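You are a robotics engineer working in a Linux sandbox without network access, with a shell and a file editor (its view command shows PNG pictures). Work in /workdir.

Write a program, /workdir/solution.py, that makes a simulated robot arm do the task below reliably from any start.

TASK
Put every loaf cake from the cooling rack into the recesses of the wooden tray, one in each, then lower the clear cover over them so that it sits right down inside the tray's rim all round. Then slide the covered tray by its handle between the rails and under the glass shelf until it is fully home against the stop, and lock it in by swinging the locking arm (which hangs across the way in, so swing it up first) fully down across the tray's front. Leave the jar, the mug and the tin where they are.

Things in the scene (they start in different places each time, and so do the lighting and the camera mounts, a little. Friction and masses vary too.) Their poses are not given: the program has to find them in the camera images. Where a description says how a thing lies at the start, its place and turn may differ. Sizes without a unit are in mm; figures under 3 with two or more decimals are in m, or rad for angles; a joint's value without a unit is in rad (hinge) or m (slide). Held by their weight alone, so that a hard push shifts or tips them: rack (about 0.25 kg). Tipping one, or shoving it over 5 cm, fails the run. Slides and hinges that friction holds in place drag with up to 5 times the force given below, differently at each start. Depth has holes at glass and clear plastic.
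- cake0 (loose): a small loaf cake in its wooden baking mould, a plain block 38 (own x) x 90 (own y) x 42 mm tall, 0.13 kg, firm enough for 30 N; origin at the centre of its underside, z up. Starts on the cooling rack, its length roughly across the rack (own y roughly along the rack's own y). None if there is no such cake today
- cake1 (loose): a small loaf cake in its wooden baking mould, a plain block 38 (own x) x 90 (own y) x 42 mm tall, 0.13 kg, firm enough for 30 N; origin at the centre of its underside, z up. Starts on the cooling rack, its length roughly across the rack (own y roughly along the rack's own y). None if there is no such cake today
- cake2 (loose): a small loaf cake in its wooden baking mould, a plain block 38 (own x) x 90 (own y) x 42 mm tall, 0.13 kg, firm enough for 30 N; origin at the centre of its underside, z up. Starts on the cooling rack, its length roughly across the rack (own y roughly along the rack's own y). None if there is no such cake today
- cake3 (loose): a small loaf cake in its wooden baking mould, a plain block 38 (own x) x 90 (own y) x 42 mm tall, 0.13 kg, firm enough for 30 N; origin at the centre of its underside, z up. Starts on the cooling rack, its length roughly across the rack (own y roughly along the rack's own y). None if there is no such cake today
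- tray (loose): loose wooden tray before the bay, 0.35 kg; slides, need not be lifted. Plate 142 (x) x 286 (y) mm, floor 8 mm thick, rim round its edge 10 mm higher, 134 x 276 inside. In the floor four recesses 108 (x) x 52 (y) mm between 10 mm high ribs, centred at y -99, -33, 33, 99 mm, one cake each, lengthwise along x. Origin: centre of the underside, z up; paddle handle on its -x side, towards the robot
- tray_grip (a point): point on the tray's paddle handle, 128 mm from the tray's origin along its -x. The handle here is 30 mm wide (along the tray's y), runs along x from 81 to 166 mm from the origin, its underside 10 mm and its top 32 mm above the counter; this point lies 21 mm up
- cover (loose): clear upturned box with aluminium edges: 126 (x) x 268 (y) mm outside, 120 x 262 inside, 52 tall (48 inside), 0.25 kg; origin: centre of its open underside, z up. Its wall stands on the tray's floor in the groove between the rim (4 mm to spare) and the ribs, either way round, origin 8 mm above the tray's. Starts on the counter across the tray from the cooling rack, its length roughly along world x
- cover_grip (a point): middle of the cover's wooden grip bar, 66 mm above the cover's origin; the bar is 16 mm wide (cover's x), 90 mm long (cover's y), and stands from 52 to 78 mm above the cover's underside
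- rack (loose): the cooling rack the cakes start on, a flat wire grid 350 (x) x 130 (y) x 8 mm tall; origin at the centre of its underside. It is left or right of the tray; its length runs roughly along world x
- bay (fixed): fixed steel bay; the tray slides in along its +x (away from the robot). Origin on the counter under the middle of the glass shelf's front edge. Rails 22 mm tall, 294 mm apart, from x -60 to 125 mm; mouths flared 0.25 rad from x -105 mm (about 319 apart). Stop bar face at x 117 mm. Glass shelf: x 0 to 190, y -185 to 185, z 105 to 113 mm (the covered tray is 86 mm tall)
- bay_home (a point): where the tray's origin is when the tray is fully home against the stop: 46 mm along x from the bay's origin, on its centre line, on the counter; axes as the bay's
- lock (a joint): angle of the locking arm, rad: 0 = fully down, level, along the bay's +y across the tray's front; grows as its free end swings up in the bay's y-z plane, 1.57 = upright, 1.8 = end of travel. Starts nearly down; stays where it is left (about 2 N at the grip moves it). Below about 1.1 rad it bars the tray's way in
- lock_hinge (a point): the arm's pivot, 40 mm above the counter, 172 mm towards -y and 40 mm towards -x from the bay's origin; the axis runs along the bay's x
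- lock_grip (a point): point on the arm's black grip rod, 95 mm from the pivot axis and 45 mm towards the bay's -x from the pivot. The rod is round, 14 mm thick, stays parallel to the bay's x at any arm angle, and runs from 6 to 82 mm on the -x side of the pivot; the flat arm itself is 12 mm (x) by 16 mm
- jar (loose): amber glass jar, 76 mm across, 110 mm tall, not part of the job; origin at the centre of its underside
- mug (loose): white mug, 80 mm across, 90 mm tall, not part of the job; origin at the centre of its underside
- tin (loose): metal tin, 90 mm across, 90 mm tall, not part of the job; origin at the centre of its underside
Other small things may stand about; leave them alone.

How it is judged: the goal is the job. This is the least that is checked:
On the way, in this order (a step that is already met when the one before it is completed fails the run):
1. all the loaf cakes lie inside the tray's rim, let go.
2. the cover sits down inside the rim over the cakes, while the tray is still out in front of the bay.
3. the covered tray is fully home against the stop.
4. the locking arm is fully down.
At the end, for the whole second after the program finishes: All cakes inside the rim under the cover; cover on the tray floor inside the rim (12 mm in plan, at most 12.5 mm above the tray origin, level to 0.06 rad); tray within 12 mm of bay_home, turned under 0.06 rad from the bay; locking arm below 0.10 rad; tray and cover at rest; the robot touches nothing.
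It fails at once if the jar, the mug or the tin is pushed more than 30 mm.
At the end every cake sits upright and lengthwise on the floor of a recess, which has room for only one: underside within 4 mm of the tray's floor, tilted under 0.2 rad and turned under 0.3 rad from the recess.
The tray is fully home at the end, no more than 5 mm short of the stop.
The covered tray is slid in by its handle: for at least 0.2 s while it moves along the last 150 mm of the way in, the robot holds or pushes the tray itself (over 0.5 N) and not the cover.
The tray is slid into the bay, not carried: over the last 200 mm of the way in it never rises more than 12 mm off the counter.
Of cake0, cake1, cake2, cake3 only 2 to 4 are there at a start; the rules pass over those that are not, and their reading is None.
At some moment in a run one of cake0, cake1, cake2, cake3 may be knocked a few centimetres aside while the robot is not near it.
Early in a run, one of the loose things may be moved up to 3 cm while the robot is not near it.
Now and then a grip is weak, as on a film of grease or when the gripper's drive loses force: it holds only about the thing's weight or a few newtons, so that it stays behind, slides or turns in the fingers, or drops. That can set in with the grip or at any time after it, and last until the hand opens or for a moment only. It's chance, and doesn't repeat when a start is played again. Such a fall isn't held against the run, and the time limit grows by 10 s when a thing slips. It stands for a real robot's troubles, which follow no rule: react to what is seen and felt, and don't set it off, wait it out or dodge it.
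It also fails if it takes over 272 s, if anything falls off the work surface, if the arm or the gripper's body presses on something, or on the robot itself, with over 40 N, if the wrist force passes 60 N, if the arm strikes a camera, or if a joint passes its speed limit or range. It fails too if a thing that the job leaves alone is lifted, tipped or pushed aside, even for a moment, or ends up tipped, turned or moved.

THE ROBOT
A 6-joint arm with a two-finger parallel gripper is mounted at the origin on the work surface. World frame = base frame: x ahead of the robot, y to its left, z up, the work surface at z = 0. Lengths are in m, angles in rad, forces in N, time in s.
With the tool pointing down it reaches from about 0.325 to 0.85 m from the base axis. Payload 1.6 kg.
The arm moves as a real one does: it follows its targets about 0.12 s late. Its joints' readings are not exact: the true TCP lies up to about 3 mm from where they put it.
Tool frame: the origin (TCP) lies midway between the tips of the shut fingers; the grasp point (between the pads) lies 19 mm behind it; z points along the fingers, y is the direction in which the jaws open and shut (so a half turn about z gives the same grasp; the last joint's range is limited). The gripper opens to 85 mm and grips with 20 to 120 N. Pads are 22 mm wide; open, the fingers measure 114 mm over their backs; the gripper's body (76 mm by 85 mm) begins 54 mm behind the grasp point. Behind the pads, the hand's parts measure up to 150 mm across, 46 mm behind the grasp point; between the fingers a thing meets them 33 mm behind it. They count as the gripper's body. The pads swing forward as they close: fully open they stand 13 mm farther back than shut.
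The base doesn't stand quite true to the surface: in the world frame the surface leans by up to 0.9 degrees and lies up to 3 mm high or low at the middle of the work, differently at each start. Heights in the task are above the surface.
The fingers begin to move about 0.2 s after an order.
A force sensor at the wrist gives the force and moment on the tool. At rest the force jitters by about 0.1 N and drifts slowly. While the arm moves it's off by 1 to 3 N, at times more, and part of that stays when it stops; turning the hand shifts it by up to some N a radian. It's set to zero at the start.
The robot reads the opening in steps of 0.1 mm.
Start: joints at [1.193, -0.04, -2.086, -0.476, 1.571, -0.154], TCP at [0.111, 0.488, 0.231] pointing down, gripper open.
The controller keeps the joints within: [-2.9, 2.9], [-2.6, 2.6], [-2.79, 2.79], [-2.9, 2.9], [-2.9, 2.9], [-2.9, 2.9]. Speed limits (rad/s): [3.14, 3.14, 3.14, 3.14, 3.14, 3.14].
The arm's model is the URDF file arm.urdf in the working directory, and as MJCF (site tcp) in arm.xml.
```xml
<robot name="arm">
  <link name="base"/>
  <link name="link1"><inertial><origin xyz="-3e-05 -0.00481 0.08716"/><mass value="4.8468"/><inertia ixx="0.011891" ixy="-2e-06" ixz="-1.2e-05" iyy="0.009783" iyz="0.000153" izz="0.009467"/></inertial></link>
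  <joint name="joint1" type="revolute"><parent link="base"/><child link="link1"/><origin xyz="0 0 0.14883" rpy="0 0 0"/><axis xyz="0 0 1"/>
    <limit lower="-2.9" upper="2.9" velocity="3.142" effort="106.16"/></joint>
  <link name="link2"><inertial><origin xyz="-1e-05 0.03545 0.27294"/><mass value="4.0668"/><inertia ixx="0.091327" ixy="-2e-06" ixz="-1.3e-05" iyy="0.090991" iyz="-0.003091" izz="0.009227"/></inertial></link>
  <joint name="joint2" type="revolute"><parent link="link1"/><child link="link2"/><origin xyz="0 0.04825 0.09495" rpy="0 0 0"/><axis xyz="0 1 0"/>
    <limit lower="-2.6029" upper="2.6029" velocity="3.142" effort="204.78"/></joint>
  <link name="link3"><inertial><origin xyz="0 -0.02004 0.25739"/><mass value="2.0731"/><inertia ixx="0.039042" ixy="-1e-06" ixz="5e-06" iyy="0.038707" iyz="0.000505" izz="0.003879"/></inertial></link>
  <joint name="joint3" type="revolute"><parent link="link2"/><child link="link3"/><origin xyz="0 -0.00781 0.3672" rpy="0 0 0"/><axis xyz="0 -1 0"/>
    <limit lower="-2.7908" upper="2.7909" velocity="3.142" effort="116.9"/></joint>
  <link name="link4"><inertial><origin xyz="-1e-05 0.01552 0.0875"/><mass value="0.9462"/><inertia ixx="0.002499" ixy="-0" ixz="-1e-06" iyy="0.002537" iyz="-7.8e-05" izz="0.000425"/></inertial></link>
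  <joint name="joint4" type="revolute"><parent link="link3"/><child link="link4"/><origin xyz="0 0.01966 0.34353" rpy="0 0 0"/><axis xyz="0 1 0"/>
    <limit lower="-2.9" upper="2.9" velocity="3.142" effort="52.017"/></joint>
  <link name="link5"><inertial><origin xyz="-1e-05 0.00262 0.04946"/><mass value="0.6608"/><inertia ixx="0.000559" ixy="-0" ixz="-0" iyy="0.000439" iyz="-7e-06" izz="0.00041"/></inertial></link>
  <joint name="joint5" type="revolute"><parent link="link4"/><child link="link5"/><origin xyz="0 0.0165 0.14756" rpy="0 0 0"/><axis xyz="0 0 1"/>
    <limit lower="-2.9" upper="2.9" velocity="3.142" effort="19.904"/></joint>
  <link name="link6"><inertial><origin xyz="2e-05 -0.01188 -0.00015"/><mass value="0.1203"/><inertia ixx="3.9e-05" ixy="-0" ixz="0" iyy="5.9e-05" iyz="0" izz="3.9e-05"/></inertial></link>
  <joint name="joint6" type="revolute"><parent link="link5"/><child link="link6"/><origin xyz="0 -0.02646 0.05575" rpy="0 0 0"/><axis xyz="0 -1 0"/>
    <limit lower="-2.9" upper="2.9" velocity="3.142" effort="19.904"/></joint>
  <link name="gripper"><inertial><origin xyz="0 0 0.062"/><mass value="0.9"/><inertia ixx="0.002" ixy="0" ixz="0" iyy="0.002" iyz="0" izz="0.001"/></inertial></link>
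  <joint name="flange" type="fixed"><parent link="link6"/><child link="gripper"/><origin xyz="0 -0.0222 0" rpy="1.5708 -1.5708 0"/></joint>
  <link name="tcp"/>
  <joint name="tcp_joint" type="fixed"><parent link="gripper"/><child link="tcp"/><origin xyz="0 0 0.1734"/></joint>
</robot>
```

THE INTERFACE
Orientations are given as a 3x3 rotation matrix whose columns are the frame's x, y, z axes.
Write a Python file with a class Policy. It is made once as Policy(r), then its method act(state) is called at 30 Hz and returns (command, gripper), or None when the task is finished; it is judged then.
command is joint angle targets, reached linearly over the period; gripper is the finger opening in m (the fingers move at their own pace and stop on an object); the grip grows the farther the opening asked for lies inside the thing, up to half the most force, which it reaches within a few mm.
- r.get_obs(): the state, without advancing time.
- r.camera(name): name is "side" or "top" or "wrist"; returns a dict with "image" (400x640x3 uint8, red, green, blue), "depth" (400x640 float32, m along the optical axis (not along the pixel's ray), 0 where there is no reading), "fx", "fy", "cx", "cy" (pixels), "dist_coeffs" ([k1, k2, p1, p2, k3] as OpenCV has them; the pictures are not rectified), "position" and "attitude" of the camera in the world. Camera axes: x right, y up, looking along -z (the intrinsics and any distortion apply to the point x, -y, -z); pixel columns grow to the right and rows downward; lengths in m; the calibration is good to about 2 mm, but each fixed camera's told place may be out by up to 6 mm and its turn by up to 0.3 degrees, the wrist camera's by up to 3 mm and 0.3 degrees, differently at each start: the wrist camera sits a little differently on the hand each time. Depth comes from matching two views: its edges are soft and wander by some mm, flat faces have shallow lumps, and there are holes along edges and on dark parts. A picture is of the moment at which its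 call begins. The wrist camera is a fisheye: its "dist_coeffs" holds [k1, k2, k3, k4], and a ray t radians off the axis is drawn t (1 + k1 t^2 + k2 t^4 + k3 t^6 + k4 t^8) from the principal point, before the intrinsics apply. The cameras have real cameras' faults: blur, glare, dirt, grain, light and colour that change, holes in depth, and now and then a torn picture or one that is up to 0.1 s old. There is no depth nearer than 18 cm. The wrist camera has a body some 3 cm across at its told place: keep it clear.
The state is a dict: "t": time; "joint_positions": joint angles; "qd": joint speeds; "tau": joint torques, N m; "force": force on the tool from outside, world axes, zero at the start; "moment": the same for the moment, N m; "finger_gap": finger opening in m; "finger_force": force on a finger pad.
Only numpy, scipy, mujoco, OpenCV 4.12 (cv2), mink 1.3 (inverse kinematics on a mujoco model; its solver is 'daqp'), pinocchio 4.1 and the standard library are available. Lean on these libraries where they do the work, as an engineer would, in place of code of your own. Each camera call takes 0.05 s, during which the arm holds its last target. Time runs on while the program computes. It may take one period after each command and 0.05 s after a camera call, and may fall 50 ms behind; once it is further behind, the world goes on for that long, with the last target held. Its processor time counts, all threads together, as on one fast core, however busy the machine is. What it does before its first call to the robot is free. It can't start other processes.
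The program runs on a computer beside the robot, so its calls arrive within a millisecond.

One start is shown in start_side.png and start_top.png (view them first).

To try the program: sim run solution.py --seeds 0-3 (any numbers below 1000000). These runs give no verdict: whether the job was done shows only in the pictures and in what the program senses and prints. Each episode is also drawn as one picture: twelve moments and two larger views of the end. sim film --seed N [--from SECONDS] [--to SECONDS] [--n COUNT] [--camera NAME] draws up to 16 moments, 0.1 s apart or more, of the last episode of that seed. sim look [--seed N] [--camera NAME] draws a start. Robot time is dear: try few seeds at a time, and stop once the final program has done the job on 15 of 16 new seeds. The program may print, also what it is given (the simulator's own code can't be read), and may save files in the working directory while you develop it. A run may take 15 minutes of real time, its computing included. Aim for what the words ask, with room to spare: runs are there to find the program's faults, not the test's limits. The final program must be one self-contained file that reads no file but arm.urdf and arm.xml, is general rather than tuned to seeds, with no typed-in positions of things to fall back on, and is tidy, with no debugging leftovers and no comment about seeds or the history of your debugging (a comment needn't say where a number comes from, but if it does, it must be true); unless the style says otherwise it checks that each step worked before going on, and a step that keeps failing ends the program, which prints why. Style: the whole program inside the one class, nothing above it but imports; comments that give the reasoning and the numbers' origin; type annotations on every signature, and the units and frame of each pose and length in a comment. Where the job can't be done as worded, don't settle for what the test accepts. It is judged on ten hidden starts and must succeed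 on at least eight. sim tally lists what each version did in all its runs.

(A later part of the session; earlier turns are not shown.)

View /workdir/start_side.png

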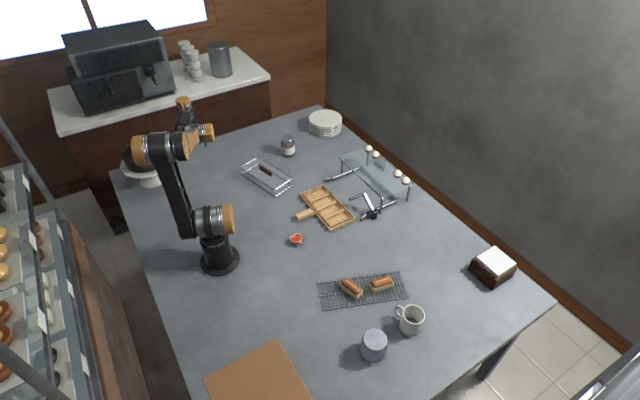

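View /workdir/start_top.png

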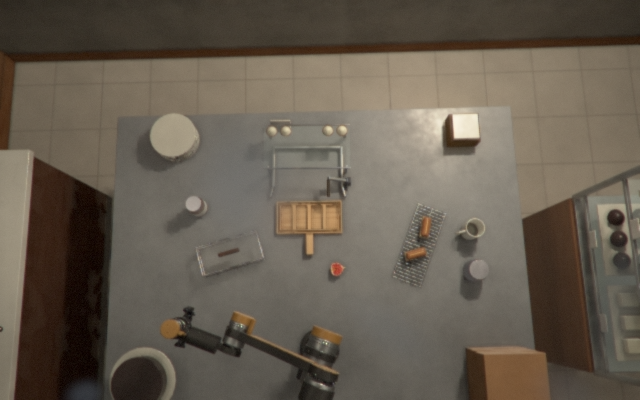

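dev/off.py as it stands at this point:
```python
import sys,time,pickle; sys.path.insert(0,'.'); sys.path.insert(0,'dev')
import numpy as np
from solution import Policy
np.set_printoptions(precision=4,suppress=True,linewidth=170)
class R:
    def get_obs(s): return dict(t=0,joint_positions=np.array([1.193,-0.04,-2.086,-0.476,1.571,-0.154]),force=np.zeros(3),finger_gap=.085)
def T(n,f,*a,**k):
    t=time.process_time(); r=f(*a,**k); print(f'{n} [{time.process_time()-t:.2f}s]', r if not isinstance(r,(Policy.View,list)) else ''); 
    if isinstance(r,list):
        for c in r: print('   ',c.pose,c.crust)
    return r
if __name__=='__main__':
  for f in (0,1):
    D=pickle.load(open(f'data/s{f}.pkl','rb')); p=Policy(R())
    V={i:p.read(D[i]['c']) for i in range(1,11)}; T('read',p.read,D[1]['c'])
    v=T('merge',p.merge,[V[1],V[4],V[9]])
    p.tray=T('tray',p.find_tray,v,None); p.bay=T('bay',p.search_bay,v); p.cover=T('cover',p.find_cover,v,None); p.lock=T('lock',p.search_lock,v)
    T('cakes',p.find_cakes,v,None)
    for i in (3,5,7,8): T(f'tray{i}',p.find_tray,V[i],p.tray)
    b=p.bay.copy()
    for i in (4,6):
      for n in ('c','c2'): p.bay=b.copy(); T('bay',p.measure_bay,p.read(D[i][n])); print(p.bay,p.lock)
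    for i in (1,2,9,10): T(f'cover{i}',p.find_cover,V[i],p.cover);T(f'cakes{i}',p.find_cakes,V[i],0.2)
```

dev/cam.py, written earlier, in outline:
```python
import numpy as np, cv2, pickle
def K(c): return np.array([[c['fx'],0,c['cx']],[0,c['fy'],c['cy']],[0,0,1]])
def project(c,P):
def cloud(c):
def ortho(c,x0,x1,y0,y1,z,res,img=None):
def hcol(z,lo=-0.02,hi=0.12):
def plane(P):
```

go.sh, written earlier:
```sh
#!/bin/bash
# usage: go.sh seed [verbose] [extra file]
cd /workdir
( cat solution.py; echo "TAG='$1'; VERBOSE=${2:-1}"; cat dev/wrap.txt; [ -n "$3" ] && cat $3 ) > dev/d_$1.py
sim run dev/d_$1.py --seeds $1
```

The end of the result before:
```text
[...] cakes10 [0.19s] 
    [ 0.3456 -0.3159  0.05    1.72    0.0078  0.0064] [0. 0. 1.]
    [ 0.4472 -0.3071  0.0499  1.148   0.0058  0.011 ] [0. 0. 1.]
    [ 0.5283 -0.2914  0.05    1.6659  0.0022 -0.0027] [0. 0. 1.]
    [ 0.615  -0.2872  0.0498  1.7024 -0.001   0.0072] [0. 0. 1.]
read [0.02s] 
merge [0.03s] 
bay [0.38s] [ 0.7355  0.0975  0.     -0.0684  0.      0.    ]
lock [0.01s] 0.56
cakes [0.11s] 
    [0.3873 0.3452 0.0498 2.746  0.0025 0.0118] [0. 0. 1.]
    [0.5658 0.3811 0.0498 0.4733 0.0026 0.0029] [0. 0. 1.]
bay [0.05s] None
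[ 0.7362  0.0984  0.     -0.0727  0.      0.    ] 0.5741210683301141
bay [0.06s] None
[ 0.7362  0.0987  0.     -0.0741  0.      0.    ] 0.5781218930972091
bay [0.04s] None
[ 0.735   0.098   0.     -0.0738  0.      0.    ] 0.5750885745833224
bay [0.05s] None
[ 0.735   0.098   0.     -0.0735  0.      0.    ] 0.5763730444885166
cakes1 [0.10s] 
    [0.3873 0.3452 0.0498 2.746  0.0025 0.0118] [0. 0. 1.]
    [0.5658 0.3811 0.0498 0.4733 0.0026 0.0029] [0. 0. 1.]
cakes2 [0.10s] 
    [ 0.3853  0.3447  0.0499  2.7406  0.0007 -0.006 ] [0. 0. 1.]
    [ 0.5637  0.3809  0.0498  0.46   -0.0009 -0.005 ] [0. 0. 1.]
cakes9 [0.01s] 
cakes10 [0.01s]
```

```bash
cd /workdir; time dev/go.sh 1
```

```text
seed 1: ran (114.4 s, 3.88 s of it while the program computed)
  peaks (forces smoothed over 0.04 s; joint_speed as a share of its limit): {'wrist_N': 36.3, 'joint_speed': 0.6}
  printed:
       4.8     . tray [ 0.566  -0.0029  0.      0.0326  0.      0.    ]
       4.8     . cover [ 0.421   0.3195  0.      0.1084  0.0003 -0.0019]
       4.8     .   cake [ 0.3457 -0.3145  0.0501  1.7171 -0.0002  0.0167] [0. 0. 1.] None 
       4.8     .   cake [ 0.4469 -0.3049  0.0498  1.1505  0.0006 -0.0043] [0. 0. 1.] None 
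       4.8     .   cake [ 0.5279 -0.2897  0.05    1.6692 -0.0017 -0.0016] [0. 0. 1.] None 
       4.8     .   cake [ 0.6146 -0.2847  0.0497  1.7198 -0.0019 -0.0134] [0. 0. 1.] None 
       4.8 s  survey: 4 cakes, 4 of them not in a recess
       8.1     . tray [ 0.5677 -0.0048  0.      0.0311  0.      0.    ]
      12.0     . tray [ 0.5628 -0.0062  0.      0.0318  0.      0.    ]
      12.0     . calib [ 0.0006 -0.0024  0.    ] [ 0.      0.      0.0065  0.      0.0109 -0.0026]
      14.1     . bay [ 0.7534 -0.0031  0.      0.0656  0.      0.    ] 0.442
      16.5     . grip 0.013407 17.9 0.013
      23.1     . bay [ 0.7534 -0.0031  0.      0.0664  0.      0.    ] 1.547
      23.1 s  the lock stands at 1.55 rad
      24.2     .   cake [ 0.5226 -0.2928  0.0499  1.6622 -0.0018  0.0062] [0. 0. 1.] None 
      24.2     .   cake [ 0.6089 -0.2883  0.0498  1.6979 -0.0008 -0.0128] [0. 0. 1.] None 
      27.4     . grip 0.037605 27.4 0.037
      30.4     . tray [ 0.5624 -0.0063  0.      0.0319  0.      0.    ]
      33.1     . down [1.1175 0.2038 0.6885] [-5.4 -0.4 12.9]
      35.1     . tray [ 0.5623 -0.0064  0.      0.0327  0.      0.    ]
      35.1     .   cake [ 0.5599  0.0925  0.0498  0.0333  0.0002 -0.0113] [0. 0. 1.] 3 [0.0009 0.0988 0.0498 0.0007]
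      36.6     .   cake [ 0.4417 -0.3084  0.0498  1.1506  0.0033  0.0179] [0. 0. 1.] None 
      36.6     .   cake [ 0.5226 -0.2928  0.05    1.6701  0.0022  0.0075] [0. 0. 1.] None 
      39.7     . grip 0.037496 27.1 0.037
      42.7     . tray [ 0.5624 -0.0063  0.      0.0324  0.      0.    ]
      45.2     . down [0.9792 0.0186 0.6247] [-5.  -0.5 12. ]
      47.1     . tray [ 0.5622 -0.0063  0.      0.0327  0.      0.    ]
      47.1     .   cake [ 0.5621  0.0266  0.05    0.0315 -0.0005  0.0051] [0. 0. 1.] 2 [ 0.001   0.0329  0.05   -0.0012]
      47.1     .   cake [ 0.5604  0.0925  0.0499  0.034   0.0054 -0.0158] [0. 0. 1.] 3 [0.0015 0.0988 0.0499 0.0013]
      48.8     .   cake [ 0.34   -0.3183  0.05    1.7136 -0.0044  0.0072] [0. 0. 1.] None 
      48.8     .   cake [ 0.4417 -0.3085  0.0499  1.1497  0.001   0.0089] [0. 0. 1.] None 
      52.3     . grip 0.037605 27.2 0.037
      55.9     . tray [ 0.5603 -0.0023  0.      0.0413  0.      0.    ]
      58.5     . down [ 1.4753 -0.1073  0.3048] [-6.6  0.3 15.8]
      60.4     . tray [ 0.56   -0.0022  0.      0.0421  0.      0.    ]
      60.4     .   cake [0.5532 0.037  0.05   0.0358 0.0033 0.0164] [0. 0. 1.] 2 [-0.0052  0.0395  0.05   -0.0064]
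      60.4     .   cake [ 0.5578  0.0958  0.05    0.046   0.0032 -0.0153] [0. 0. 1.] 3 [0.0019 0.098  0.05   0.0039]
      60.4     .   cake [ 0.5635 -0.0355  0.05    0.0431  0.0024 -0.0063] [0. 0. 1.] 1 [ 0.0021 -0.0334  0.05    0.001 ]
      62.2     .   cake [ 0.3396 -0.3185  0.05    1.7106  0.0008 -0.0078] [0. 0. 1.] None 
      65.0     . grip 0.037605 27.2 0.037
      68.1     . tray [ 0.5602 -0.0023  0.      0.0418  0.      0.    ]
      70.9     . down [ 1.5308 -0.1976  0.3821] [-5.9  0.9 15.9]
      72.8     . tray [ 0.5601 -0.0023  0.      0.042   0.      0.    ]
      72.8     .   cake [ 0.553   0.0366  0.05    0.0458 -0.0016  0.0315] [0. 0. 1.] 2 [-0.0054  0.0391  0.05    0.0038]
      72.8     .   cake [ 0.5577  0.0957  0.05    0.0419  0.0024 -0.0108] [0. 0. 1.] 3 [ 0.0018  0.098   0.05   -0.0002]
      72.8     .   cake [ 0.5661 -0.1017  0.05    3.1823 -0.0011 -0.0083] [0. 0. 1.] 0 [ 0.0018 -0.0996  0.05    3.1403]
      72.8     .   cake [ 0.5632 -0.0347  0.0499  0.0388 -0.0009 -0.0358] [0. 0. 1.] 1 [ 0.0018 -0.0325  0.0499 -0.0033]
      72.8 s  all 4 cakes lie in recesses
      75.2     . cover [ 0.4189  0.318   0.0001  0.1035 -0.0008 -0.0007]
      77.8     . grip 0.014715 61.3 0.008
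      83.0     . down [ 1.447   0.575  -0.6656] [-4.   0.2 12.6]
      87.7     . cover [ 0.5613 -0.0024  0.0081  0.0451  0.0002  0.0003]
      87.7 s  the cover is seated
      89.9     . tray [ 0.5599 -0.0024  0.      0.0434  0.      0.    ]
      89.9     . cover [ 0.5615 -0.0016  0.0081  0.0422  0.003  -0.0001]
      92.7     . grip 0.028776000000000003 60.6 0.022
     102.2     . tray [ 0.8004 -0.0041  0.      0.0628  0.      0.    ]
     102.2     . cover None
     102.2 s  the tray is home, seen -0.8 mm from the stop
     103.2     . bay [ 0.7531 -0.003   0.      0.0653  0.      0.    ] 1.548
     105.6     . grip 0.013407 17.9 0.013
     113.0     . bay [ 0.7532 -0.003   0.      0.0668  0.      0.    ] 0.04
     113.0 s  the lock stands at 0.04 rad
     113.0 s  done: the tray is loaded, covered, home and locked in
seed 1 drawn, picture: /workdir/pics/film_4_1.png
1 run

real	2m14.582s
user	0m0.039s
sys	0m0.010s
```

View /workdir/pics/film_4_1.png

```bash
cd /workdir; cat > dev/plot.py <<'E'
import sys,pickle,numpy as np,cv2
def plot(tag,spans):
    L=pickle.load(open(f'data/run_{tag}.pkl','rb'))['log']; rows=[]
    for a,b in spans:
        S=L[(L[:,0]>=a)&(L[:,0]<=b)]; W=1400; H=300; im=np.full((H,W,3),255,np.uint8)
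        X=(S[:,0]-a)/(b-a)*W
        for v in range(-40,70,10): y=int(180-v*2.8); cv2.line(im,(0,y),(W,y),(220,220,220)); cv2.putText(im,str(v),(0,y),0,.35,(0,0,0))
        for t in range(int(a)+1,int(b)+1): x=int((t-a)/(b-a)*W); cv2.line(im,(x,0),(x,H),(230,230,230)); cv2.putText(im,str(t),(x,H-4),0,.35,(0,0,0))
        for y,c in ((S[:,1],(0,0,255)),(S[:,2],(0,160,0)),(S[:,3],(255,0,0)),(S[:,5],(0,0,0)),(S[:,4]*1000,(0,180,220)),(S[:,15]*300,(200,0,200))):
            cv2.polylines(im,[np.c_[X,180-y*2.8].astype(np.int32)],False,c,1,cv2.LINE_AA)
        rows.append(im)
    cv2.imwrite('m.png',np.vstack(rows))
if __name__=='__main__':
    v=list(map(float,sys.argv[2:])); plot(sys.argv[1],list(zip(v[::2],v[1::2])))
E
python dev/plot.py 1 15 23 26 35 76 86 91 102 104 113
```

View /workdir/m.png

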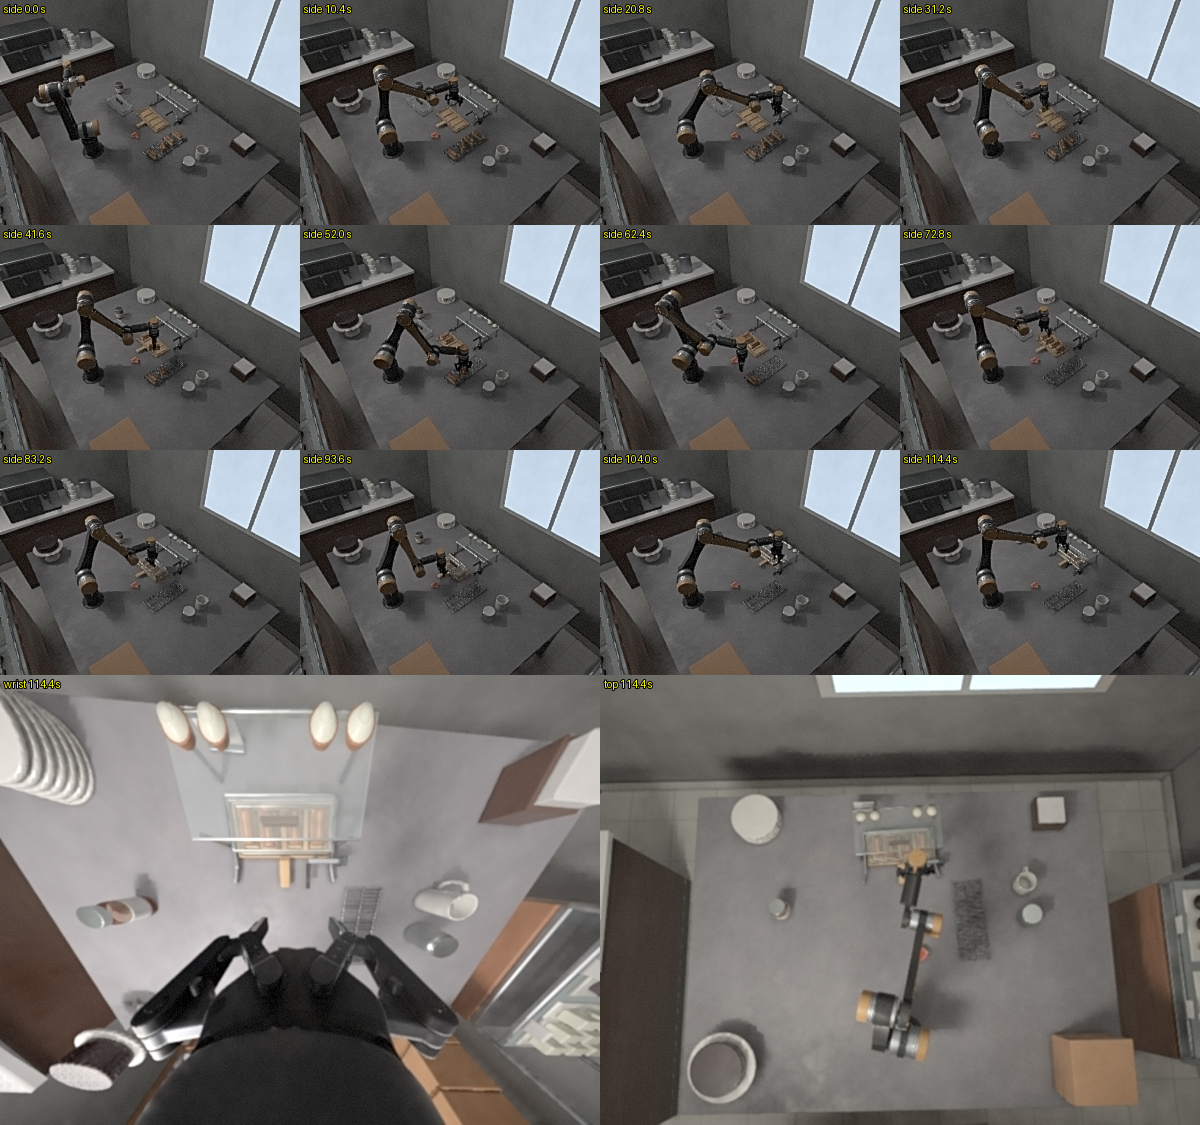

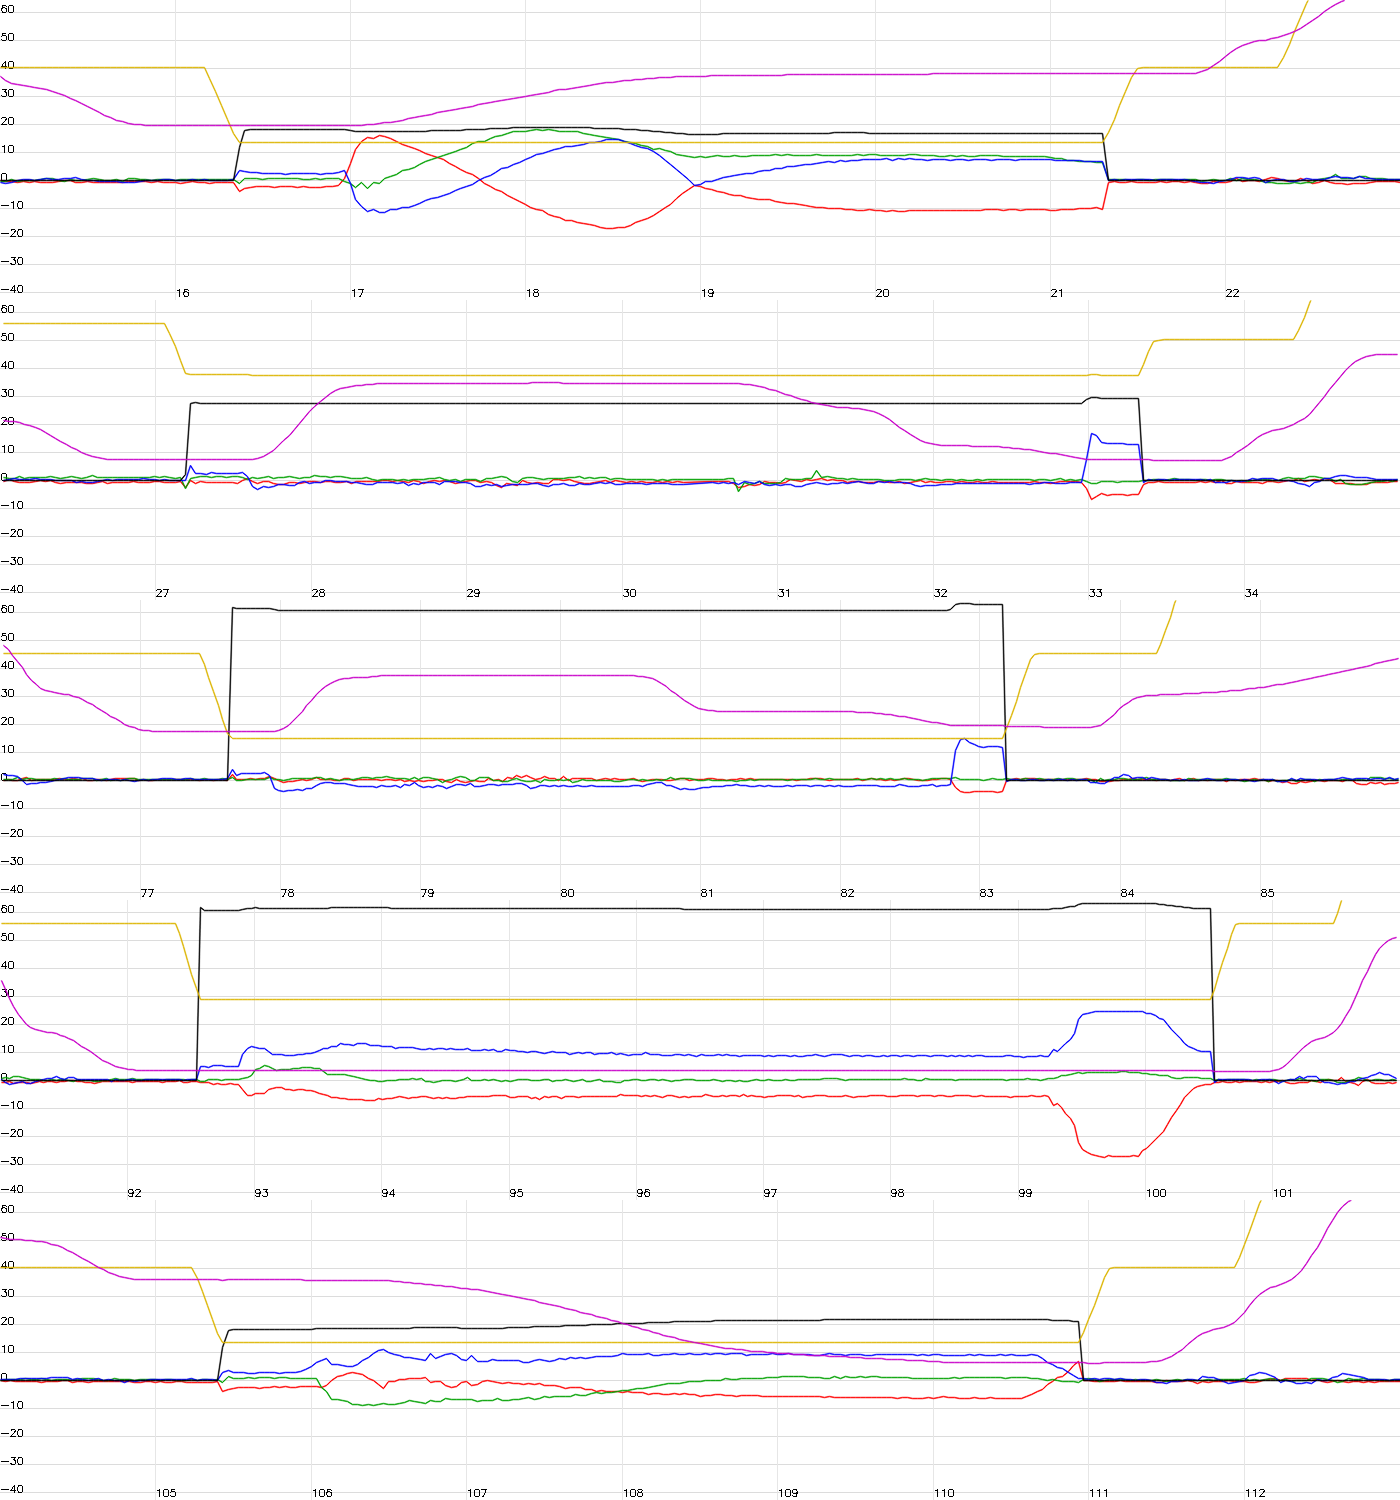

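```bash
cd /workdir; cat > dev/t3.py <<'E'
from off import *
from cam import *
D=pickle.load(open('data/run_1.pkl','rb')); L=D['log']
S=L[(L[:,0]>80.2)&(L[:,0]<83.2)][::3]
for r in S: print(round(r[0],2),((r[13:16]-r[7:10])*1000).round(2),round(r[15]*1000,1),r[1:4].round(1),((r[16:19]-r[10:13])*1000).round(1))
for t in (15.5,21.8,26.5,34,77,92): r=L[np.argmin(abs(L[:,0]-t))]; print(r[4],r[6])
o=[]
for s in D['shots']:
    if 72<s['t']<91:
        c=s['c']; a=ortho(c,0.46,0.66,-0.16,0.16,0.05,0.0006); f=a.astype(float)+1; f/=np.median(f[:20].reshape(-1,3),0); red=(f[...,0]-f[...,1])/f.sum(-1)
        o.append(np.hstack([np.uint8(np.clip(a[...,::-1]*1.6,0,255)),hcol(red,0,0.2)])); print(s['t'])
cv2.imwrite('m.png',np.vstack([o[0]]+o[2:]))
E
python dev/t3.py
```

View /workdir/m.png

```text
80.22 [-4.11  7.14  0.44] 124.5 [ 0.5 -0.3 -2.1] [-0.5  2.7 -0.5]
80.32 [-1.98  3.12  0.23] 124.3 [ 0.7 -0.  -2.5] [-0.5  1.7 -0.2]
80.42 [-0.71  0.83  0.17] 124.1 [ 0.3 -0.4 -2.3] [-0.3  1.1 -0. ]
80.53 [-0.26  0.22  3.7 ] 124.0 [ 0.4  0.3 -2. ] [0.1 0.6 0.1]
80.62 [ 0.46  0.18 12.54] 122.1 [-0.1 -0.1 -1.6] [ 0.5  0.5 -0.4]
80.72 [ 1.37  0.47 19.51] 115.2 [ 0.3 -0.1 -1. ] [ 1.3  0.8 -2.9]
80.82 [ 0.9   1.14 17.63] 102.7 [ 0.2  0.2 -2.6] [ 2.4  0.5 -1. ]
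80.92 [0.54 1.57 9.46] 90.8 [-0.1  0.6 -3.5] [ 2.2 -2.   0.2]
81.03 [0.24 1.19 2.7 ] 84.0 [ 0.  -0.3 -2.7] [ 1.3 -2.1  0.6]
81.12 [0.37 0.51 0.84] 82.1 [ 0.2 -0.2 -2.5] [ 0.3 -1.9 -0.4]
81.22 [ 0.39 -0.16  0.5 ] 81.8 [ 0.1 -0.1 -2. ] [-0.7 -1.2 -0.9]
81.32 [ 0.26 -0.53  0.34] 81.6 [ 0.3 -0.2 -1.9] [-0.9  0.  -0.6]
81.42 [ 0.1  -0.53  0.14] 81.4 [ 0.2  0.2 -2. ] [-0.8  0.1 -0.3]
81.53 [-0.04 -0.53 -0.04] 81.2 [ 0.   0.1 -2.2] [-0.8  0.1  0.1]
81.62 [-0.11 -0.43 -0.13] 81.1 [ 0.1 -0.  -2. ] [-0.6  0.2  0.3]
81.72 [-0.11 -0.03 -0.14] 81.1 [ 0.1  0.1 -1.8] [0.1 0.2 0.3]
81.82 [-0.12  0.3  -0.15] 81.1 [ 0.4  0.5 -1.9] [0.7 0.2 0.3]
81.92 [-0.11  0.47 -0.06] 81.1 [-0.1  0.5 -2. ] [1.  0.2 0.3]
82.02 [-0.1   0.55  0.43] 81.1 [ 0.2  0.3 -2.2] [1.1 0.2 0.3]
82.12 [0.   0.6  1.36] 80.8 [ 0.5  0.2 -2.1] [1.2 0.3 0. ]
82.22 [-0.01  0.62  2.37] 79.9 [ 0.5  0.4 -2. ] [1.3 0.3 0. ]
82.32 [-0.02  0.63  3.33] 78.3 [-0.1  0.2 -2.3] [1.3 0.3 0.1]
82.42 [-0.04  0.65  4.1 ] 76.1 [ 0.3  0.3 -1.7] [1.3 0.2 0.1]
82.52 [-0.06  0.66  4.55] 73.3 [ 0.3  0.2 -2.3] [1.3 0.2 0.2]
82.62 [-0.08  0.68  4.63] 70.1 [-0.1  0.2 -2. ] [1.3 0.2 0.3]
82.72 [-0.09  0.69  4.32] 66.9 [ 0.6  0.4 -1.9] [1.3 0.2 0.3]
82.82 [0.23 0.27 1.83] 64.6 [-2.8  1.  10.6] [ 0.7  0.9 -0.8]
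82.92 [1.2  0.31 1.81] 64.6 [-4.5  0.3 13.5] [ 0.8  1.8 -4.6]
83.02 [1.22 0.31 1.82] 64.6 [-4.1 -0.1 11.7] [ 0.8  1.8 -4.8]
83.12 [1.22 0.31 1.82] 64.6 [-4.3  0.2 11.9] [ 0.8  1.8 -4.8]
0.040003000000000004 0.04
0.040003000000000004 0.04
0.056026000000000006 0.055999999999999994
0.050031000000000006 0.05
0.045017 0.045
0.056026000000000006 0.056
72.85
75.1833
87.6583
89.925
```

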